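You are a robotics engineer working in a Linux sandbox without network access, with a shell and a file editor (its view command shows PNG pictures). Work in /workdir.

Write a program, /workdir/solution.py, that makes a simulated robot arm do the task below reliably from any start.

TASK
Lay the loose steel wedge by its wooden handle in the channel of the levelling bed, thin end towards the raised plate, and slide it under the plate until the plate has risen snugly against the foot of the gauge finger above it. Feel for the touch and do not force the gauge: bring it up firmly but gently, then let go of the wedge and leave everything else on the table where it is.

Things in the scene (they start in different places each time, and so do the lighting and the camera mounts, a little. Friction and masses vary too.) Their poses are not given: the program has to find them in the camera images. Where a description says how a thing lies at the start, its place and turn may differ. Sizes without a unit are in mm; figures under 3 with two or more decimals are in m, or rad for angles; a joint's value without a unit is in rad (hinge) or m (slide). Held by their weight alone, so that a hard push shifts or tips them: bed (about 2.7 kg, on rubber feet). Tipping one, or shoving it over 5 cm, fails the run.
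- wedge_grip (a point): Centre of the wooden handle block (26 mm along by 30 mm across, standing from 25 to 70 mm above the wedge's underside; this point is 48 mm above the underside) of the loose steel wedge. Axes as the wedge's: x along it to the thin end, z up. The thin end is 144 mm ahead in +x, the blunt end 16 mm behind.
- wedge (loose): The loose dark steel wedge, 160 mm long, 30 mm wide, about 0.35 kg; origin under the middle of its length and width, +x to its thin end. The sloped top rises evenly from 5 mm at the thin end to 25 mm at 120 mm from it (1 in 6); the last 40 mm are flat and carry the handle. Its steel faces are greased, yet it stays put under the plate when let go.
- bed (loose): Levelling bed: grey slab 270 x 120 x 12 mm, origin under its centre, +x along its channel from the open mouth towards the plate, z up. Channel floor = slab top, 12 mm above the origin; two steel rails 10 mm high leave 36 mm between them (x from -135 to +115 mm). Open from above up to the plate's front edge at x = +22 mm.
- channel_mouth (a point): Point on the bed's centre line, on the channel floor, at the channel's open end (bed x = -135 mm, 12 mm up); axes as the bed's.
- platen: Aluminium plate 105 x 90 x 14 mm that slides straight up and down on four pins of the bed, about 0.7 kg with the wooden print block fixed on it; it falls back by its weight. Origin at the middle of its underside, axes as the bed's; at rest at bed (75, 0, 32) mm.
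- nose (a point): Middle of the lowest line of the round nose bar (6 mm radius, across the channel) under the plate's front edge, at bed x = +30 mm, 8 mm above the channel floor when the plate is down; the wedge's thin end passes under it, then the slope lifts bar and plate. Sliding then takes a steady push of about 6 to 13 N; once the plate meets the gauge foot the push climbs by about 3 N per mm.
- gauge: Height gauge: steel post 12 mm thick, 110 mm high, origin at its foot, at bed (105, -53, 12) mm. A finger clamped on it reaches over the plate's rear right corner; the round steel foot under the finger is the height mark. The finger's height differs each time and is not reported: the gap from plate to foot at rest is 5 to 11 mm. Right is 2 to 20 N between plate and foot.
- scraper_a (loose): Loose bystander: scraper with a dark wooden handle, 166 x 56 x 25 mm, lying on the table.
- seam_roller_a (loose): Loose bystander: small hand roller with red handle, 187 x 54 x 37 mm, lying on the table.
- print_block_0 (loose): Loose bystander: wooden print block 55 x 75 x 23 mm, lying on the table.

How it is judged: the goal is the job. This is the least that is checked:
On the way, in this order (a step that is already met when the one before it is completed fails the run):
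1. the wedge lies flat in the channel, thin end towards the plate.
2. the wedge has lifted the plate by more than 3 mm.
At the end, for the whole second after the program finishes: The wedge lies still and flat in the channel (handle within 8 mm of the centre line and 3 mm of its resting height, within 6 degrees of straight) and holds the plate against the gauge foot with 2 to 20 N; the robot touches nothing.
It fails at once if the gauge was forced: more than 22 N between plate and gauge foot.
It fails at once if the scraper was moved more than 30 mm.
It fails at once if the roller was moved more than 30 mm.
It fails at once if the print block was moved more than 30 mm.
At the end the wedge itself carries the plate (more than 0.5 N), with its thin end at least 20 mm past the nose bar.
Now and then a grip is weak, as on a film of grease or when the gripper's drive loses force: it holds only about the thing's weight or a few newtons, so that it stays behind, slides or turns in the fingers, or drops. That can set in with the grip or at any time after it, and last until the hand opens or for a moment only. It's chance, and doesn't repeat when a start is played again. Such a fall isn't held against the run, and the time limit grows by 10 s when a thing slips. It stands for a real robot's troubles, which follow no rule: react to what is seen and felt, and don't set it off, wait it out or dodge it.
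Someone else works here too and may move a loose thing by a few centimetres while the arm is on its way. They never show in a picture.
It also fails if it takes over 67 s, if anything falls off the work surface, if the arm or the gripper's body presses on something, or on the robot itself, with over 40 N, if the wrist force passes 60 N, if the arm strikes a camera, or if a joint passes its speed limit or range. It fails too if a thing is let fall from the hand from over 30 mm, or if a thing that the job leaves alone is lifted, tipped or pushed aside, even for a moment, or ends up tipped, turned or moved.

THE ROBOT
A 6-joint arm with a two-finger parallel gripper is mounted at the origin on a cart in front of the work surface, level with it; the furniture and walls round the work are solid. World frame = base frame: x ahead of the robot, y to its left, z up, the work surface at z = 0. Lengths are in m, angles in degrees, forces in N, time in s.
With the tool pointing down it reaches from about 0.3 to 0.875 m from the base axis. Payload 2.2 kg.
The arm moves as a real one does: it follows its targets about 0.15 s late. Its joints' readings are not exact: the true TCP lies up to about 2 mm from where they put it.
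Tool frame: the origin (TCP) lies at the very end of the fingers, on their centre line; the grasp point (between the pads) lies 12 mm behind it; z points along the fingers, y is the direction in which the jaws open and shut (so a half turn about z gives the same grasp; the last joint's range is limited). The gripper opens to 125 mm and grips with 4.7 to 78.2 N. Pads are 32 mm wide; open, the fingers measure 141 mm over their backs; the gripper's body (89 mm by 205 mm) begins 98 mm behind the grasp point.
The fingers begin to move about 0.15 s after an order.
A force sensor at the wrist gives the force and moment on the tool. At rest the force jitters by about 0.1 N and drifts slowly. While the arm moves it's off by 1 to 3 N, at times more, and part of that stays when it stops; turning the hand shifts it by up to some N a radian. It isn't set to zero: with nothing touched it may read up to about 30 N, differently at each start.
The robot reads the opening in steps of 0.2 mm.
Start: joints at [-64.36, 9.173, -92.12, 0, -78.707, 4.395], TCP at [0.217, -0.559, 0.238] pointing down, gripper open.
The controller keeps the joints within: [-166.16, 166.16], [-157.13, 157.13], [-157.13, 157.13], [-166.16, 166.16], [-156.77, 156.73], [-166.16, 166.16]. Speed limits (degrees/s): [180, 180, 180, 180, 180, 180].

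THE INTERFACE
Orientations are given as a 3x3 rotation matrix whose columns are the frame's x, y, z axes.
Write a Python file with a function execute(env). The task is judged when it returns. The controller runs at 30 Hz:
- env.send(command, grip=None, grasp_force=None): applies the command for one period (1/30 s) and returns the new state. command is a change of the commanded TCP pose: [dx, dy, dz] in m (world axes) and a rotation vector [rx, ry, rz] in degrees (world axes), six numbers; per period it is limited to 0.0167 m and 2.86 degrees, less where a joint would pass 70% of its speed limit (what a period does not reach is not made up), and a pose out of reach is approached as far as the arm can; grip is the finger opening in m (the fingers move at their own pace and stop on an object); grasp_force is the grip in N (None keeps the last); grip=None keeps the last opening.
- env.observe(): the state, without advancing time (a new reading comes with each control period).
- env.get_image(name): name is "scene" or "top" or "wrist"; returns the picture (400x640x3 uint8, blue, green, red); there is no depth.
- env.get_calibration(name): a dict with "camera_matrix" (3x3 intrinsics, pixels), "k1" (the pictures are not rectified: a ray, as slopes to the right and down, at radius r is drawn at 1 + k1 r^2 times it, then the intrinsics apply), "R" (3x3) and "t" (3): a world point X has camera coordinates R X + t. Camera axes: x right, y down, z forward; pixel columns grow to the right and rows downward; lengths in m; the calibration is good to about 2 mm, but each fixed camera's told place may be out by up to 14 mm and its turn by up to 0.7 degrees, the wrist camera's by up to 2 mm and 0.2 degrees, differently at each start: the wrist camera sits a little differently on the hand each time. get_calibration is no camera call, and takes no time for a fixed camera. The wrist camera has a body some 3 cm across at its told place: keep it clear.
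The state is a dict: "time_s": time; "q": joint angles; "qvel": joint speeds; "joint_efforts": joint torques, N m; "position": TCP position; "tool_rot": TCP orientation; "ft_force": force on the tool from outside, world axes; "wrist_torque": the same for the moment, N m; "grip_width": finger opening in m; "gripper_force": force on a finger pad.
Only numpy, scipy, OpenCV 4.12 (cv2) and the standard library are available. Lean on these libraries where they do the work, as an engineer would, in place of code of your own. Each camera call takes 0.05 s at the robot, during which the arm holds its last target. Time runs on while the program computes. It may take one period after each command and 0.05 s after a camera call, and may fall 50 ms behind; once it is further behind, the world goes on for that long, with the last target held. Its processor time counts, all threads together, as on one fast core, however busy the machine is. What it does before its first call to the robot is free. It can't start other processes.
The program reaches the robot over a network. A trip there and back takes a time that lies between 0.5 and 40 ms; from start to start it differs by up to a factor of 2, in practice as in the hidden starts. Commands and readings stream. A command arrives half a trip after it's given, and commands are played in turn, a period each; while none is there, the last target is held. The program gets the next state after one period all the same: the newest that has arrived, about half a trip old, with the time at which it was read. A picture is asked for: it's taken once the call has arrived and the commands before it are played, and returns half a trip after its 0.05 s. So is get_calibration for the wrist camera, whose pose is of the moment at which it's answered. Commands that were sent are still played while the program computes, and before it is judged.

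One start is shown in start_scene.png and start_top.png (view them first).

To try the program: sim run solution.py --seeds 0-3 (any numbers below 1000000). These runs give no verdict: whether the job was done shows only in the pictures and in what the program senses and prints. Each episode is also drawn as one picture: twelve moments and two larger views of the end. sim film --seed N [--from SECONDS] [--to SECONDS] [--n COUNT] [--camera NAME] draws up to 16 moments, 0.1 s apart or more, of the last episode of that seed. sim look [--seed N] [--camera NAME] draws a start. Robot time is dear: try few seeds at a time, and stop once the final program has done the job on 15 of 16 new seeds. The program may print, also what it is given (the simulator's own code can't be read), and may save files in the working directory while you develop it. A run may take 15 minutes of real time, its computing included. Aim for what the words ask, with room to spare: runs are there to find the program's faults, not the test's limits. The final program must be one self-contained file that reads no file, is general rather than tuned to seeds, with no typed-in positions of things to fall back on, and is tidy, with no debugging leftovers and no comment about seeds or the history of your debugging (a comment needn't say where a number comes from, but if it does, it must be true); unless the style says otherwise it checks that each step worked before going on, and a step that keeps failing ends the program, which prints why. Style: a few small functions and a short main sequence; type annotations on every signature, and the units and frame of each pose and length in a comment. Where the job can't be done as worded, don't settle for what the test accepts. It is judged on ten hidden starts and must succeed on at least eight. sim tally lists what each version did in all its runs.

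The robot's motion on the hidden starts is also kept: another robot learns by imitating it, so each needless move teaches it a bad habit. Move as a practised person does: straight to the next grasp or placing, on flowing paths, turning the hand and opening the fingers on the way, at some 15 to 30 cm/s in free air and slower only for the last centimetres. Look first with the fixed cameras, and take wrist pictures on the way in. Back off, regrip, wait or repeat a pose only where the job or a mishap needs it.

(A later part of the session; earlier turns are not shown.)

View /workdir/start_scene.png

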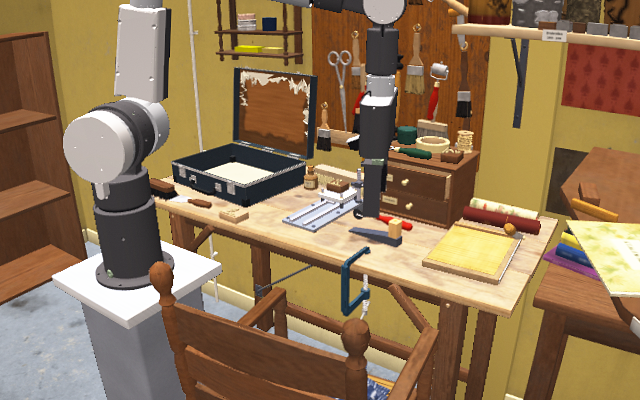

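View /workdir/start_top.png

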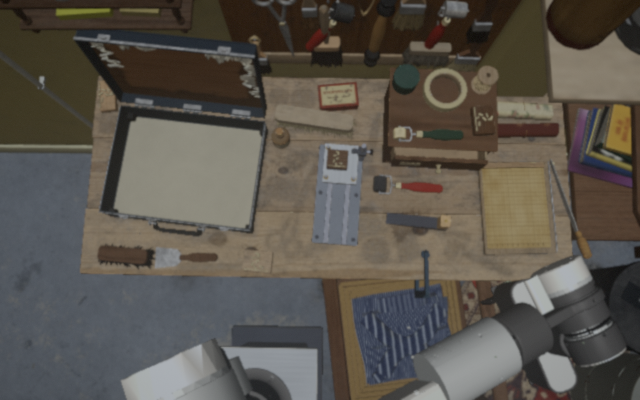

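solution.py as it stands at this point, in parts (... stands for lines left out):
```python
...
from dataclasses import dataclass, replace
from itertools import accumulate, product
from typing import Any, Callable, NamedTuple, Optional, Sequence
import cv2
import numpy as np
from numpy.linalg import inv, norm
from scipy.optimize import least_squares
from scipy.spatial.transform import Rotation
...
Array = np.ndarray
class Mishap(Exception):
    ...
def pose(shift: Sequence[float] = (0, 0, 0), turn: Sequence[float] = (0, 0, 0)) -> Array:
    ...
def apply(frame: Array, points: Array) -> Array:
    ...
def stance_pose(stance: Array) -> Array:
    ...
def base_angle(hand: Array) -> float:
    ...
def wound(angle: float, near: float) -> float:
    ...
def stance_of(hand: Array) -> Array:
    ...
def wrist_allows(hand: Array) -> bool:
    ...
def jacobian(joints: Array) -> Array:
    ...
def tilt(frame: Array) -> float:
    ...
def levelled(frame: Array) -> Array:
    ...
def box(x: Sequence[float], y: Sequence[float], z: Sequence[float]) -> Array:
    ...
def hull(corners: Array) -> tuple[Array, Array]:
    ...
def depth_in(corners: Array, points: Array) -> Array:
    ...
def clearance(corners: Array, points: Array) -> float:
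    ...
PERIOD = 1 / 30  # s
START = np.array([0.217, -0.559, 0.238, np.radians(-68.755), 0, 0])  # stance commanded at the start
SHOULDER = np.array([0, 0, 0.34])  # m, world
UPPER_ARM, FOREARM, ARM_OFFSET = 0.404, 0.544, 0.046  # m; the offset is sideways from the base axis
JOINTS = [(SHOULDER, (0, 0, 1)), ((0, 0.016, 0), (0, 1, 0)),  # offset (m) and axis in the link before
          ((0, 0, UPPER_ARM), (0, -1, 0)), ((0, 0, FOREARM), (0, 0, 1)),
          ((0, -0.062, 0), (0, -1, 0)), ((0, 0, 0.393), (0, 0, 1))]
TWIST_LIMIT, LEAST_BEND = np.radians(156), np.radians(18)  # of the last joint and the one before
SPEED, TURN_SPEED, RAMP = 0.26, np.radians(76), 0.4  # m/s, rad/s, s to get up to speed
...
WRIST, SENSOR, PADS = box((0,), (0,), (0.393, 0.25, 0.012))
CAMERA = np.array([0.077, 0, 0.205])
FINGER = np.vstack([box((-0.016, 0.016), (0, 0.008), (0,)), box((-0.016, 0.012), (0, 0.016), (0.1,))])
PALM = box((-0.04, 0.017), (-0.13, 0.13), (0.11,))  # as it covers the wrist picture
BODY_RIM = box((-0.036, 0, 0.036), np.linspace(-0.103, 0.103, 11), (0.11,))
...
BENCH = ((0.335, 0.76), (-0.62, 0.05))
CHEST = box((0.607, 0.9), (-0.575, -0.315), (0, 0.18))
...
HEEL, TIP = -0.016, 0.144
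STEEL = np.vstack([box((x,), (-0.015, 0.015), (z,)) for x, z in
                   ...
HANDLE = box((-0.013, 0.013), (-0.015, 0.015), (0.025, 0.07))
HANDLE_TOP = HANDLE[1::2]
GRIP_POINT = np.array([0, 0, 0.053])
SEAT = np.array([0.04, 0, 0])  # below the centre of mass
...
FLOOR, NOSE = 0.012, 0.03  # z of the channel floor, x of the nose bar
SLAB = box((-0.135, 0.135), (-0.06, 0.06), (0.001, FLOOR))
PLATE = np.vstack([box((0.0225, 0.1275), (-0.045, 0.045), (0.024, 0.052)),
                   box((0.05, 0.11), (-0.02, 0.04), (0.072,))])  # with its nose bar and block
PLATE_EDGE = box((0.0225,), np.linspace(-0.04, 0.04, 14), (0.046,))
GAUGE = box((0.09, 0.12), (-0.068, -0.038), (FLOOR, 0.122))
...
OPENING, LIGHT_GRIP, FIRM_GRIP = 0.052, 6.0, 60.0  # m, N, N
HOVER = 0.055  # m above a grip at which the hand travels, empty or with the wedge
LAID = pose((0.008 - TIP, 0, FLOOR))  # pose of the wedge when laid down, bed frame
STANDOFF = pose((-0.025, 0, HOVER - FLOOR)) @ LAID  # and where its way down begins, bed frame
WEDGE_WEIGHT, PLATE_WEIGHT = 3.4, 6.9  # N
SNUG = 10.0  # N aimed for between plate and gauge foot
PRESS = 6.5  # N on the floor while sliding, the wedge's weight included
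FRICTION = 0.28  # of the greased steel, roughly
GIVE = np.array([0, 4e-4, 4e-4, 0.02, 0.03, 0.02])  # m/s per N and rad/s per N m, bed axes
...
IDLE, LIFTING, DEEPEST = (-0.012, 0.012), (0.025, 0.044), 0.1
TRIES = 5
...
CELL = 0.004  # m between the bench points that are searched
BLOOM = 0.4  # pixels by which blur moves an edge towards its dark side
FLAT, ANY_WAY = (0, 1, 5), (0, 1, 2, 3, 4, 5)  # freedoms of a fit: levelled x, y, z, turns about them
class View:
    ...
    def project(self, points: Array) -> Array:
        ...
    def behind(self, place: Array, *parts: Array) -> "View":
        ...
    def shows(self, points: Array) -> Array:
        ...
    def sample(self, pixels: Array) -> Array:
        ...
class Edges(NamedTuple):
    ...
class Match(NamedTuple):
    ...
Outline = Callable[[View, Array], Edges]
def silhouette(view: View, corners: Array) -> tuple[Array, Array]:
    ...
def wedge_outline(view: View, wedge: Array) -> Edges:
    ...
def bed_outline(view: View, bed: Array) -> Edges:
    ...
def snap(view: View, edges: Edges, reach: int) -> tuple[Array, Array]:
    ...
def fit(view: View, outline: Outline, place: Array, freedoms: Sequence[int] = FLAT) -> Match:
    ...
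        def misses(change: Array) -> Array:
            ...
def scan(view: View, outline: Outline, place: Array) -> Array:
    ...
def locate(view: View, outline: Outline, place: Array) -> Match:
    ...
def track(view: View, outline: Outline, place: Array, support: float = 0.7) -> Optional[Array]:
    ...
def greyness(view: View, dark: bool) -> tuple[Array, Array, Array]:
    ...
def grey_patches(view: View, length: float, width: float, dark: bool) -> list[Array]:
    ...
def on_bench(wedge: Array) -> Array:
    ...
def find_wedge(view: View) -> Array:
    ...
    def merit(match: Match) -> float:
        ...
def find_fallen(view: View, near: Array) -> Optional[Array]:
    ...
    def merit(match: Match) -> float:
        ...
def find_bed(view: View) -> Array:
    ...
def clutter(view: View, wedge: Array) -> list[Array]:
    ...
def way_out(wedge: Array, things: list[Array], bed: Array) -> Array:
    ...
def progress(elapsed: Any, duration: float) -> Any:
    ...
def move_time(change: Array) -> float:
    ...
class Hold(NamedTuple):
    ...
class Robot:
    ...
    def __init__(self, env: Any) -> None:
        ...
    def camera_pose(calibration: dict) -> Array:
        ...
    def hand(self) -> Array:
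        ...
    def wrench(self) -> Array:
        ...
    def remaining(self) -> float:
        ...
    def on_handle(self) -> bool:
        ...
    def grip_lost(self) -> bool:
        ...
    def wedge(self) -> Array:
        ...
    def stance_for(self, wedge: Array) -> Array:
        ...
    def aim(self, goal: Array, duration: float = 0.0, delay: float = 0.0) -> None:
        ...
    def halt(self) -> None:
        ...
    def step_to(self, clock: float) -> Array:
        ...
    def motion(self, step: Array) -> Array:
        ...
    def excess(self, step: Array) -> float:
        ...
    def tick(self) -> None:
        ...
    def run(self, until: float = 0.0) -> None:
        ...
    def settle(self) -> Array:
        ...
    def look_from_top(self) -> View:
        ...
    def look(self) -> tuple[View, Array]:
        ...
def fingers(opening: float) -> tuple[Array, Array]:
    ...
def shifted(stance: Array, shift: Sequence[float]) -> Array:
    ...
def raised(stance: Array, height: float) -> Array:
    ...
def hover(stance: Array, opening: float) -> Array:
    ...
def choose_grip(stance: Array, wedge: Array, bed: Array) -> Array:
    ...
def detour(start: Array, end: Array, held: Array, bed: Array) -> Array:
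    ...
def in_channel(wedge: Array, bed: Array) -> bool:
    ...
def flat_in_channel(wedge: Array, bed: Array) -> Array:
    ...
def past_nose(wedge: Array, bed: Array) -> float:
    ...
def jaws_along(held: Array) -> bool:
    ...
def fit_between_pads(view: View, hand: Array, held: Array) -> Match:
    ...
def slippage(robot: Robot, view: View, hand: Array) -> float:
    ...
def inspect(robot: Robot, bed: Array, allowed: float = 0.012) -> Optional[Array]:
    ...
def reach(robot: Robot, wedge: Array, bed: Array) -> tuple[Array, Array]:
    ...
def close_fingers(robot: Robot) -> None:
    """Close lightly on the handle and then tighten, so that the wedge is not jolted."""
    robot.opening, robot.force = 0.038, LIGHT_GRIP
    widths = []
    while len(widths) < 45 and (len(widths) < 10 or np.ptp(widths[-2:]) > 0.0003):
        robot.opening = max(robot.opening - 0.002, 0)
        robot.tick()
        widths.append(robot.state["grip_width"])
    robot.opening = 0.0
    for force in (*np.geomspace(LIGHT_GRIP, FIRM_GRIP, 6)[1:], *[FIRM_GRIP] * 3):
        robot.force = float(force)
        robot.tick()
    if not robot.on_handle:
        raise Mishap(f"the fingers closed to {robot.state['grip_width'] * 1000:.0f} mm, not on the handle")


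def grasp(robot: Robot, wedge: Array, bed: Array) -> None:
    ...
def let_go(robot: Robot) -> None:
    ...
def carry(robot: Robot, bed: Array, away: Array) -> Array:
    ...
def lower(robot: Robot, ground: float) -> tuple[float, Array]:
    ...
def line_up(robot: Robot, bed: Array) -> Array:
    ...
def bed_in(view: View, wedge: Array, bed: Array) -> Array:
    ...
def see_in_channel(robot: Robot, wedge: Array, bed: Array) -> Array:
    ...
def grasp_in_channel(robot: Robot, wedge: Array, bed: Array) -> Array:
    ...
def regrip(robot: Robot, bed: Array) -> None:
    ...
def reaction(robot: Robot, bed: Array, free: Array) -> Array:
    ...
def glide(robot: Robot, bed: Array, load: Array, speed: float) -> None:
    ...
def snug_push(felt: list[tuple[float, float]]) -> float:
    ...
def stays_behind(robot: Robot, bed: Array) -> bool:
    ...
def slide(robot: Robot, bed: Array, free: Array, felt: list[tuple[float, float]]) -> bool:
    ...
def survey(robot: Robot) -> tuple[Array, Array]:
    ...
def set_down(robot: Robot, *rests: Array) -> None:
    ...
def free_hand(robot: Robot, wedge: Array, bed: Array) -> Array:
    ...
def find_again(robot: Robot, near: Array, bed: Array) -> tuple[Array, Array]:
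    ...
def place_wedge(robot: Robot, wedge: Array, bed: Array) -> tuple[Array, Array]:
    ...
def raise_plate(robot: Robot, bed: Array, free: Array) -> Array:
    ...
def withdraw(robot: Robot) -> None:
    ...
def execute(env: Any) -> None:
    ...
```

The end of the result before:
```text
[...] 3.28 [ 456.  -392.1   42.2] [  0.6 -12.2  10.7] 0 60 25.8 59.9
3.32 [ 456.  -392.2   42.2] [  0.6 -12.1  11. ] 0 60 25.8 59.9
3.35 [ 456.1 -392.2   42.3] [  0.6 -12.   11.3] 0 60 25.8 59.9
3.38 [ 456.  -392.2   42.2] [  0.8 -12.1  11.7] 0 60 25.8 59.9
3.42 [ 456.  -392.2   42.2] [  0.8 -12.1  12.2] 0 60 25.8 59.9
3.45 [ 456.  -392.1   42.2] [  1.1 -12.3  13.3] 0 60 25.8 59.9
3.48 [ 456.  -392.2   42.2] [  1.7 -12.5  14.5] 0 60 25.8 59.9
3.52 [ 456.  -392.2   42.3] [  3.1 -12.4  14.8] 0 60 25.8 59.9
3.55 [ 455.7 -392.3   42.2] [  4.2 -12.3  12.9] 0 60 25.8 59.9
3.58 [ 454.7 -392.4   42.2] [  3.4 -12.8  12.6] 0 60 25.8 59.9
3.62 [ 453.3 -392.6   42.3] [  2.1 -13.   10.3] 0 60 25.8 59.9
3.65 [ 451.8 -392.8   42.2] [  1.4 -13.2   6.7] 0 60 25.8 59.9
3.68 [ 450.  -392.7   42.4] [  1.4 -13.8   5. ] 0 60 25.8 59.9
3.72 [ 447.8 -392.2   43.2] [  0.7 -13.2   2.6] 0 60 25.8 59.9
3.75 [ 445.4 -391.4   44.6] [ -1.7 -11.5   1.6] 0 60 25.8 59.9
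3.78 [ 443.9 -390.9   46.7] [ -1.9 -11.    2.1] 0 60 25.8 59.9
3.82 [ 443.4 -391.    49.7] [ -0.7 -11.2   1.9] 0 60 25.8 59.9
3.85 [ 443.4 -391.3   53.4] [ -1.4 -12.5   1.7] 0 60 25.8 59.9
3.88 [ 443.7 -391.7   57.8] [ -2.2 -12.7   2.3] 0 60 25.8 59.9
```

```bash
cd /workdir && F=""; for t in "2.7 2.8" "2.9 3.0" "3.1 3.2" "3.3 3.4" ; do set -- $t; F="$F $(sim film --seed 2001 --camera wrist --from $1 --to $2 --n 2 | cut -d' ' -f2)"; done; python3 -c "
import cv2,numpy as np,pickle
I=[];P=[]
for f in '$F'.split():
  im=cv2.imread(f)
  for x in (im[:,:600],im[:,600:]):
    y=cv2.resize(x[190:330,50:330],(640,320),interpolation=cv2.INTER_CUBIC);y[:16,:90]=x[:16,:90];I.append(y)
I=I[:6]+[np.clip(128+2*(I[i+1].astype(int)-I[i]),0,255).astype(np.uint8) for i in range(6)]
cv2.imwrite('dev/b.png',np.vstack([np.hstack(I[i:i+3]) for i in range(0,12,3)]))"
```

View /workdir/dev/b.png

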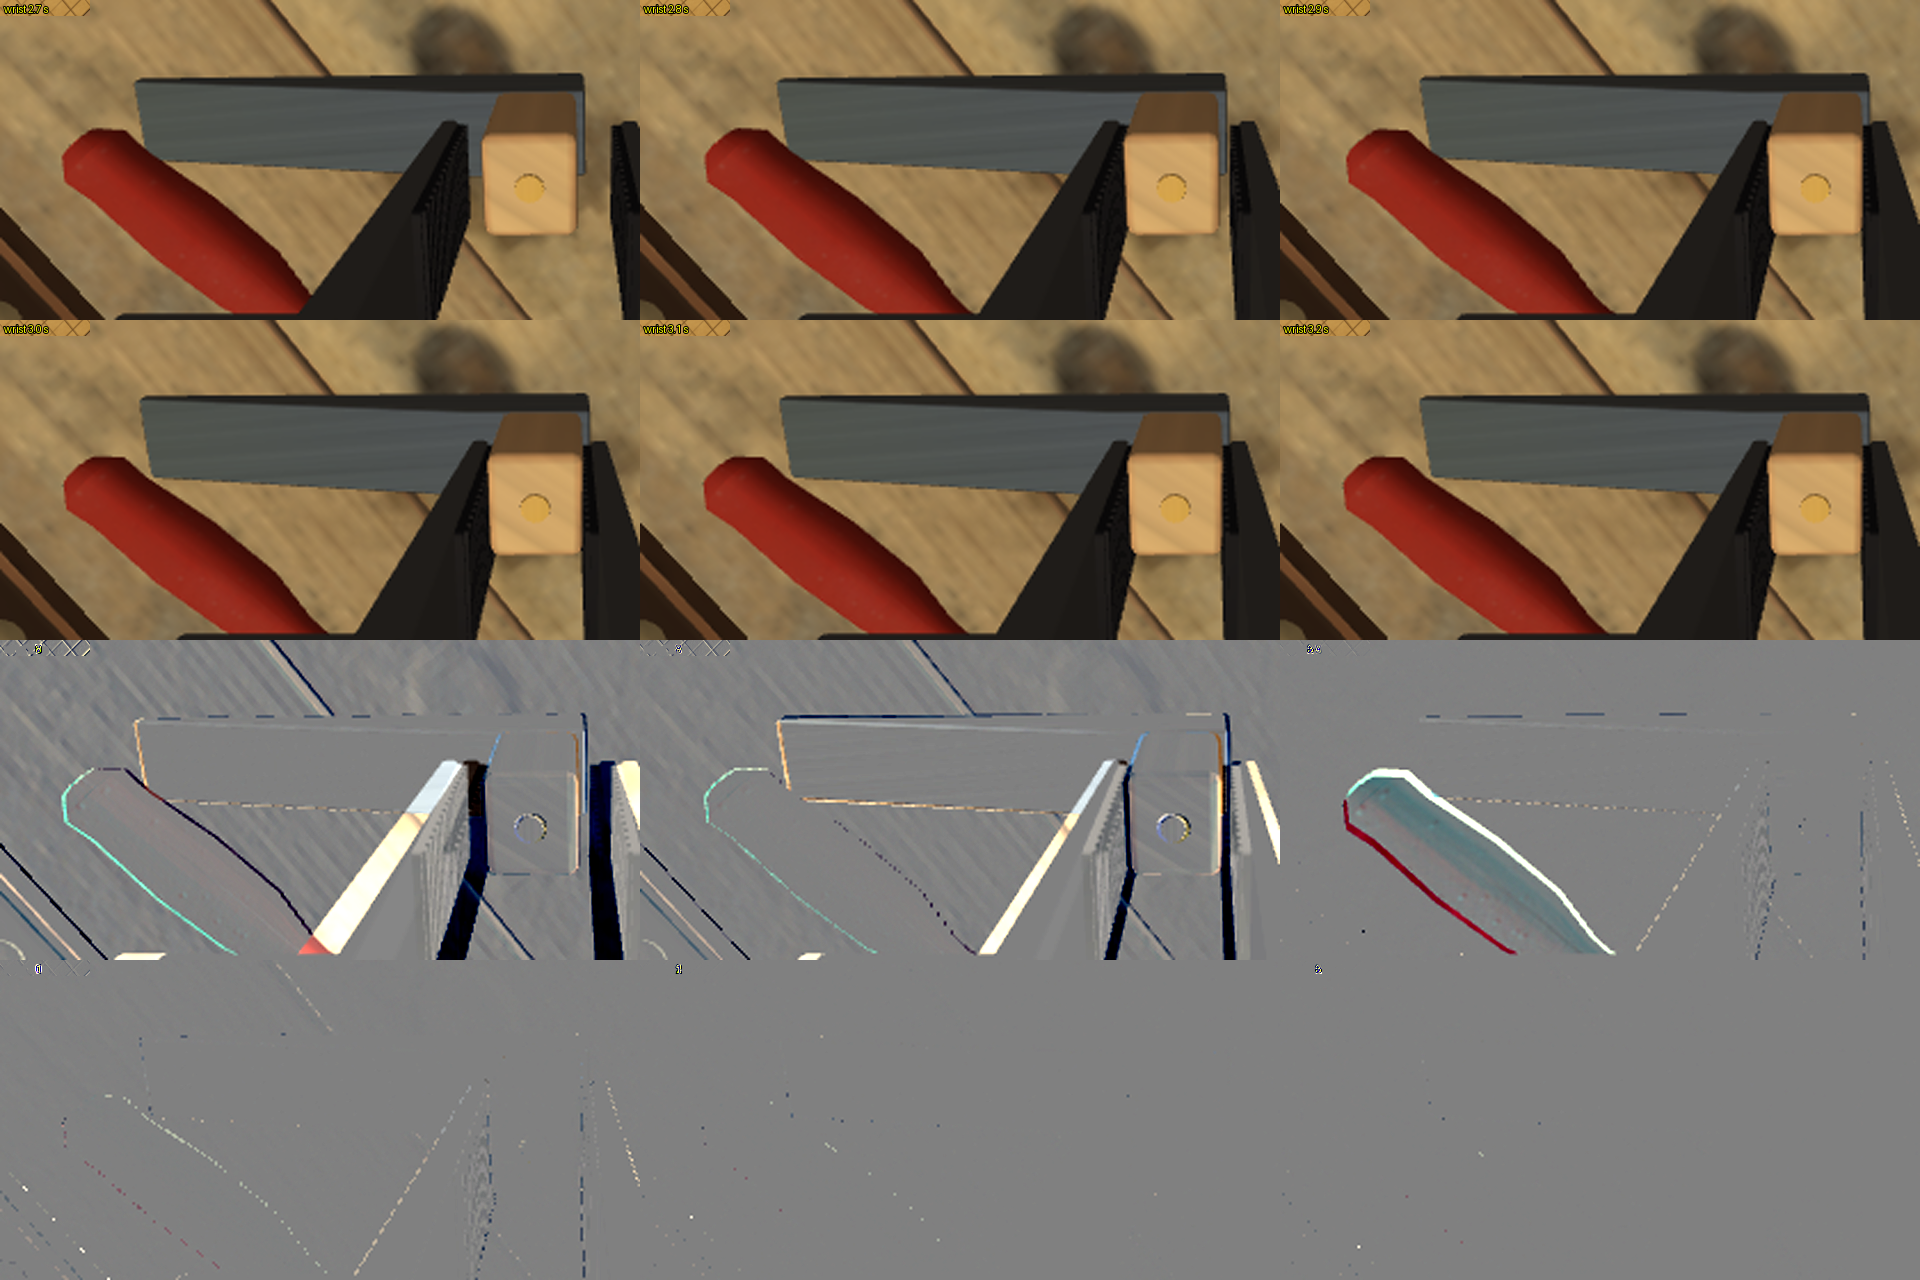

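```bash
cd /workdir && python3 - <<'E'
s=open('solution.py').read()
i=s.index('    robot.opening, robot.force = 0.038');j=s.index('    if not robot.on_handle:\n        raise Mishap(f"the fingers closed')
s=s[:i]+'''    robot.opening, robot.force = 0.036, LIGHT_GRIP
    for count in range(60):
        width = robot.state["grip_width"]
        robot.tick()
        if count < 9 or abs(robot.state["grip_width"] - width) > 0.0003:
            robot.opening = max(robot.opening - 0.002, 0.0)
        elif robot.force < FIRM_GRIP:
            robot.opening, robot.force = 0.0, min(2 * robot.force, FIRM_GRIP)
        else:
            break
'''+s[j:]
open('solution.py','w').write(s)
E
awk 'length>110' solution.py; python3 -m pyflakes solution.py 2>&1 | head; sim run solution.py --seeds 3000-3003; sim tally | tail -1
```

```text
seed 3000: ran (17.32 s, 0.08 s of it while the program computed)
  peaks (forces smoothed over 0.04 s; joint_speed as a share of its limit): {'wrist_N': 18.72, 'joint_speed': 0.56}; upsets: ['wedge was moved 17 mm at 1.3 s']
  printed:
    Stopped: the wedge is not seen lying in the channel.
seed 3001: ran (16.26 s, 0.1 s of it while the program computed)
  peaks (forces smoothed over 0.04 s; joint_speed as a share of its limit): {'wrist_N': 18.28, 'joint_speed': 0.41}
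  printed:
    Done: the plate is snug, with the thin end 54 mm past the nose bar.
seed 3002: ran (15.47 s, 0.11 s of it while the program computed)
  peaks (forces smoothed over 0.04 s; joint_speed as a share of its limit): {'wrist_N': 13.6, 'joint_speed': 0.27}
  printed:
    Done: the plate is snug, with the thin end 69 mm past the nose bar.
seed 3003: ran (33.27 s, 2.0 s of it while the program computed)
  peaks (forces smoothed over 0.04 s; joint_speed as a share of its limit): {'wrist_N': 19.67, 'joint_speed': 0.58}
  printed:
    Mishap: the wedge slipped in the fingers.
    Mishap: the wrist camera does not show the wedge where it was.
    Mishap: the wedge may not lie flat on the channel floor.
    Done: the plate is snug, with the thin end 67 mm past the nose bar.
seed 3000 drawn, picture: /workdir/pics/film_64_3000.png
seed 3001 drawn, picture: /workdir/pics/film_64_3001.png
seed 3002 drawn, picture: /workdir/pics/film_64_3002.png
seed 3003 drawn, picture: /workdir/pics/film_64_3003.png
4 run
version 30, solution.py as it stands: 4 runs, on seeds 3000-3003; peak wrist force 20 N, highest fall 0 mm, largest shift of a thing to be left alone 0 mm
```

View /workdir/pics/film_64_3000.png

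View /workdir/pics/film_64_3003.png

```bash
cd /workdir && f=$(sim film --seed 3003 --camera wrist --from 3 --to 23 --n 16 | cut -d' ' -f2); cp $f dev/c.png
```

View /workdir/dev/c.png

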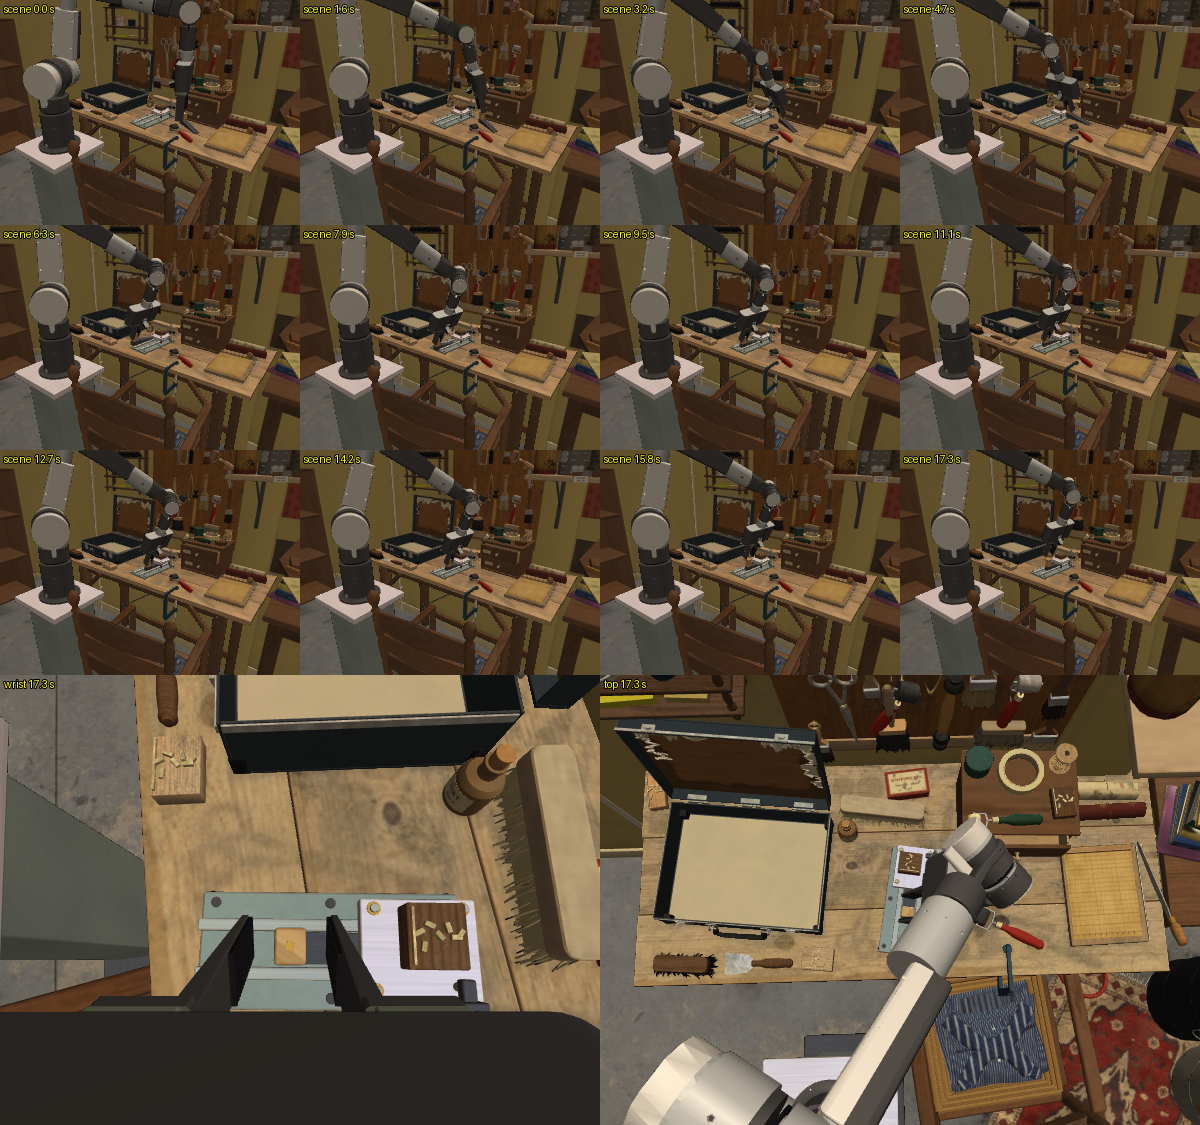

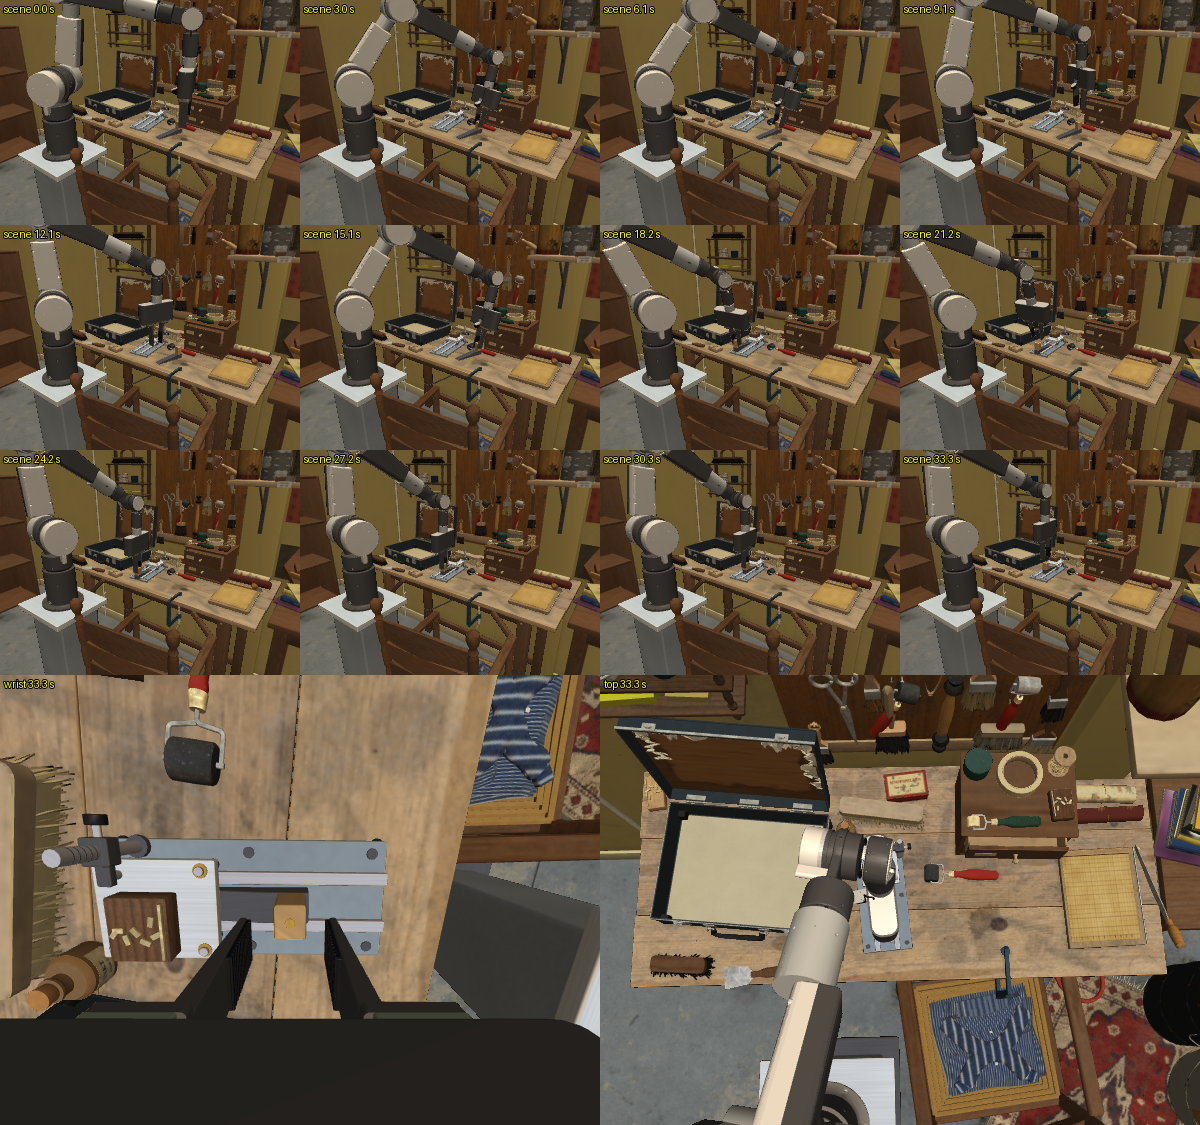

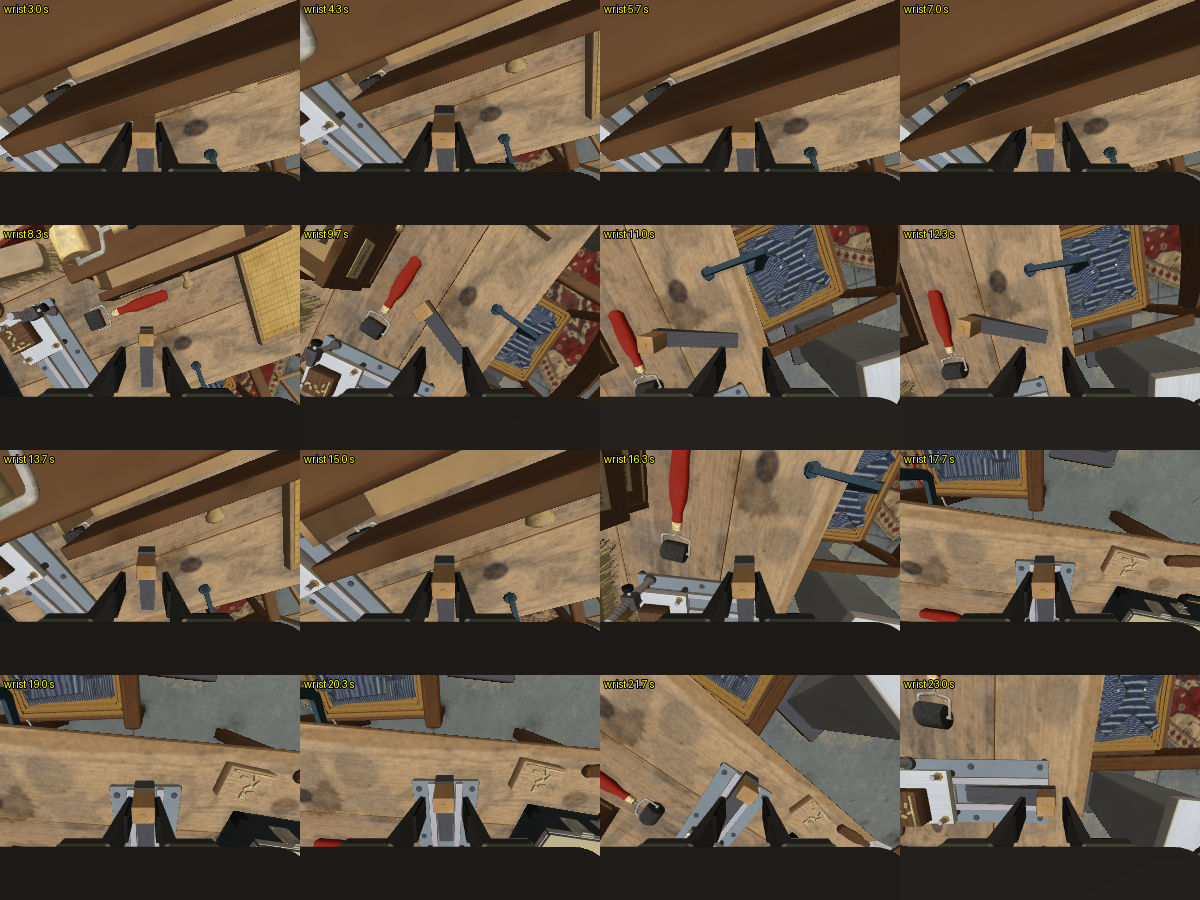

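```bash
cd /workdir && cat dev/t3.py; ls dev | head -80; cat dev/t10.py | head -40
```

```text
import sys,pickle,time,glob;sys.path.insert(0,'.')
from solution import *
d,s=pickle.load(open('dev/p0.pkl','rb'));c=d['top'][1]
f=lambda x:'(%.0f %.0f|%.0f %.0f)'%(*x[:2,3]*1e3,*Rotation.from_matrix(x[:3,:3]).as_euler('ZYX',degrees=True)[:2])
V=[(i,View(cv2.imread(f'dev/top/{i}.png'),c,Robot.camera_pose(c),[]),None) for i in range(48)]
for n in sorted(glob.glob('dev/cap/*')):
    d,s=pickle.load(open(n,'rb'));T=pose(s['position']);T[:3,:3]=s['tool_rot']*(1,-1,-1);fi=FINGER+(0,.0625,0)
    V.append((n,View(*d['top'],Robot.camera_pose(d['top'][1]),[]),View(*d['wrist'],Robot.camera_pose(d['wrist'][1]),[apply(T,x) for x in(fi,fi*(1,-1,1),PALM)])))
for i,v,wv in V:
    t=time.time();w,b=find_wedge(v),find_bed(v);t1=time.time();g=choose_grip(START,w,b);t2=time.time()
    r=track(wv,wedge_outline,w) if wv else None
    print(i,f(w),f(b),f(g),'%.0f'%(1e3*clearance(CHEST,apply(w@g,BODY_RIM))),np.degrees([stance_of(w@g)[3],stance_of(b@LAID@g)[3]]).round(),'%.3f %.3f %.3f'%(t1-t,t2-t1,time.time()-t2),r is not None and f(r))
a.png
across.py
b.png
c.png
cap
extra.py
g.py
g2.py
g3.py
k.py
log
logged.py
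m.png
mkdrop.sh
p0.pkl
p0.py
p1.pkl
p1.py
p2.py
plot.py
pull.py
run.sh
show.py
sp.py
t1.py
t10.py
t11.py
t2.py
t3.py
t4.py
t5.py
t6.py
t7.py
t8.py
t9.py
top
v26.py
vis.py
wrap.py
import pickle,sys,glob;sys.path.insert(0,'.')
import solution
from solution import *
A=[]
for f in glob.glob('dev/log/*.pkl'):
  C=pickle.load(open(f,'rb'))['C']
  for i,c in enumerate(C):
    if c[0]=='track' and c[3][1]=='wedge_outline' and c[4] is not None:
      m=locate(View(**c[3][0]),wedge_outline,c[3][2]);d=norm(m[0][:3,3]-c[4][:3,3])*1e3;A.append((C[i-1][4][1],m[1],d))
      if d>2 or m[1]<.78: print(f,c[1],np.round(A[-1],2))
print(len(A),np.mean(A,0))
```

```bash
cd /workdir && python3 -c "
import cv2;print(cv2.imread('dev/top/0.png').shape)"; time sim look --seed 3003 --camera top; for s in 3000 2002 2003 $(seq 48 110); do f=$(sim look --seed $s --camera top | grep -o '/workdir.*png'); mv $f dev/top/$s.png; done; f=$(sim look --seed 3003 --camera top | grep -o '/workdir.*png'); mv $f dev/top/3003.png
cat > dev/t12.py <<'E'
import sys,pickle,glob;sys.path.insert(0,'.')
from solution import *
d,s=pickle.load(open('dev/p0.pkl','rb'));c=d['top'][1];S={}
for n in glob.glob('dev/top/*.png'):
    v=View(cv2.imread(n),c,Robot.camera_pose(c),[])
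    try: S[int(n[8:-4])]=(find_wedge(v),find_bed(v))
    except Mishap as e: print(n,v.image.shape,e)
pickle.dump(S,open('dev/starts.pkl','wb'))
E
python3 dev/t12.py
cat > dev/t13.py <<'E'
import sys,pickle;sys.path.insert(0,'.')
from solution import *
f=lambda x:'(%.0f %.0f|%.0f %.0f)'%(*x[:2,3]*1e3,*Rotation.from_matrix(x[:3,:3]).as_euler('ZYX',degrees=True)[:2])
S=pickle.load(open('dev/starts.pkl','rb'))
for i,(w,b) in sorted(S.items()):
    g=choose_grip(START,w,b);cam=apply(w@g,CAMERA[None])
    if tilt(g)>.01 or not jaws_along(inv(g)) or clearance(CHEST,cam)<.02: print(i,f(w),f(b),f(g),'along' if jaws_along(inv(g)) else 'ACROSS','body %.0f'%(1e3*clearance(CHEST,apply(w@g,BODY_RIM))),'cam %.0f z %.0f'%(1e3*clearance(CHEST,cam),cam[0,2]*1e3),np.degrees([stance_of(w@g)[3],stance_of(b@LAID@g)[3]]).round())
print(len(S))
E
python3 dev/t13.py
```

```text
(400, 640, 3)
picture: /workdir/pics/look_58.png
1 (525 -379|-129 0) (594 -109|12 0) (0 3|90 -15) along body 10 cam 63 z 259 [-39. 102.]
4 (556 -295|-92 0) (560 -146|-9 0) (0 0|90 0) along body 16 cam 17 z 246 [-2. 81.]
6 (527 -408|-134 0) (563 -129|-5 0) (0 5|90 -25) along body 15 cam 88 z 260 [-44.  85.]
9 (523 -351|-103 0) (559 -177|-9 0) (0 0|90 0) along body 36 cam 9 z 246 [-13.  81.]
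10 (567 -376|-99 0) (549 -147|4 0) (0 3|90 -15) along body 19 cam 16 z 259 [-9. 94.]
11 (564 -394|-140 0) (523 -175|-13 0) (0 7|90 -35) along body -3 cam 74 z 255 [-50.  77.]
12 (566 -351|-120 0) (565 -117|-10 0) (0 3|90 -15) along body 12 cam 20 z 259 [-30.  80.]
19 (539 -412|131 0) (557 -160|-10 0) (-0 -7|-90 -35) along body 21 cam 104 z 255 [  41. -100.]
24 (535 -481|133 0) (554 -203|0 0) (-0 -5|-90 -25) along body 9 cam 81 z 260 [ 43. -90.]
27 (529 -380|-142 0) (583 -130|-6 0) (0 7|90 -35) along body 20 cam 108 z 255 [-52.  84.]
28 (526 -312|154 0) (553 -121|7 0) (3 -0|180 15) ACROSS body 14 cam -30 z 219 [ -26. -173.]
31 (577 -289|-141 0) (604 -177|4 0) (0 0|90 0) along body 7 cam -18 z 246 [-51.  94.]
32 (569 -310|-173 0) (552 -161|-4 0) (0 5|90 -25) along body 19 cam 40 z 260 [-83.  86.]
39 (524 -441|117 0) (556 -165|-4 0) (-0 -3|-90 -15) along body 28 cam 61 z 259 [ 27. -94.]
45 (526 -431|118 0) (538 -103|9 0) (-0 -3|-90 -15) along body 24 cam 59 z 259 [ 28. -81.]
47 (532 -414|-129 0) (558 -188|13 0) (0 5|90 -25) along body 17 cam 84 z 260 [-39. 103.]
51 (596 -262|-131 0) (553 -140|-9 0) (0 0|90 0) along body 11 cam 2 z 246 [-41.  81.]
57 (569 -267|-130 0) (534 -143|6 0) (0 0|90 0) along body 24 cam -2 z 246 [-40.  96.]
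59 (579 -276|-112 0) (538 -131|11 0) (0 0|90 0) along body 7 cam 11 z 246 [-22. 101.]
61 (551 -412|-119 0) (556 -191|6 0) (0 5|90 -25) along body 13 cam 66 z 260 [-29.  96.]
65 (522 -324|157 0) (560 -124|-6 0) (-0 -7|90 35) along body 0 cam 152 z 167 [-113.   84.]
66 (513 -301|169 0) (596 -144|3 0) (0 7|90 -35) along body 21 cam 85 z 255 [-101.   93.]
68 (539 -419|102 0) (530 -99|2 0) (0 0|-90 0) along body 11 cam -7 z 246 [ 12. -88.]
69 (547 -393|98 0) (533 -154|6 0) (0 0|-90 0) along body 10 cam -17 z 246 [  8. -84.]
76 (567 -404|149 0) (549 -184|-1 0) (-0 -7|90 35) along body -34 cam 130 z 167 [-121.   89.]
82 (524 -460|97 0) (566 -155|-6 0) (0 0|-90 0) along body 35 cam 6 z 246 [  7. -96.]
88 (571 -406|98 0) (517 -170|4 0) (-0 -3|-90 -15) along body 12 cam 11 z 259 [  8. -86.]
91 (577 -314|-103 0) (572 -127|4 0) (0 3|90 -15) along body 19 cam 6 z 259 [-13.  94.]
92 (516 -417|-138 0) (569 -194|-3 0) (0 3|90 -15) along body 8 cam 75 z 259 [-48.  87.]
108 (570 -366|140 0) (536 -154|4 0) (-5 0|0 25) ACROSS body 4 cam 153 z 195 [140.   4.]
2002 (578 -330|135 0) (584 -134|-11 0) (-5 0|0 25) ACROSS body 20 cam 136 z 195 [135. -11.]
2003 (574 -400|116 0) (526 -124|18 0) (-0 -7|-90 -35) along body 12 cam 76 z 255 [ 26. -72.]
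3000 (617 -348|-118 0) (549 -174|-8 0) (0 5|90 -25) along body -11 cam 1 z 260 [-28.  82.]
3003 (549 -326|159 0) (560 -106|6 0) (3 -0|180 15) ACROSS body -6 cam -56 z 219 [ -21. -174.]
115

real	0m1.360s
user	0m0.027s
sys	0m0.011s
```

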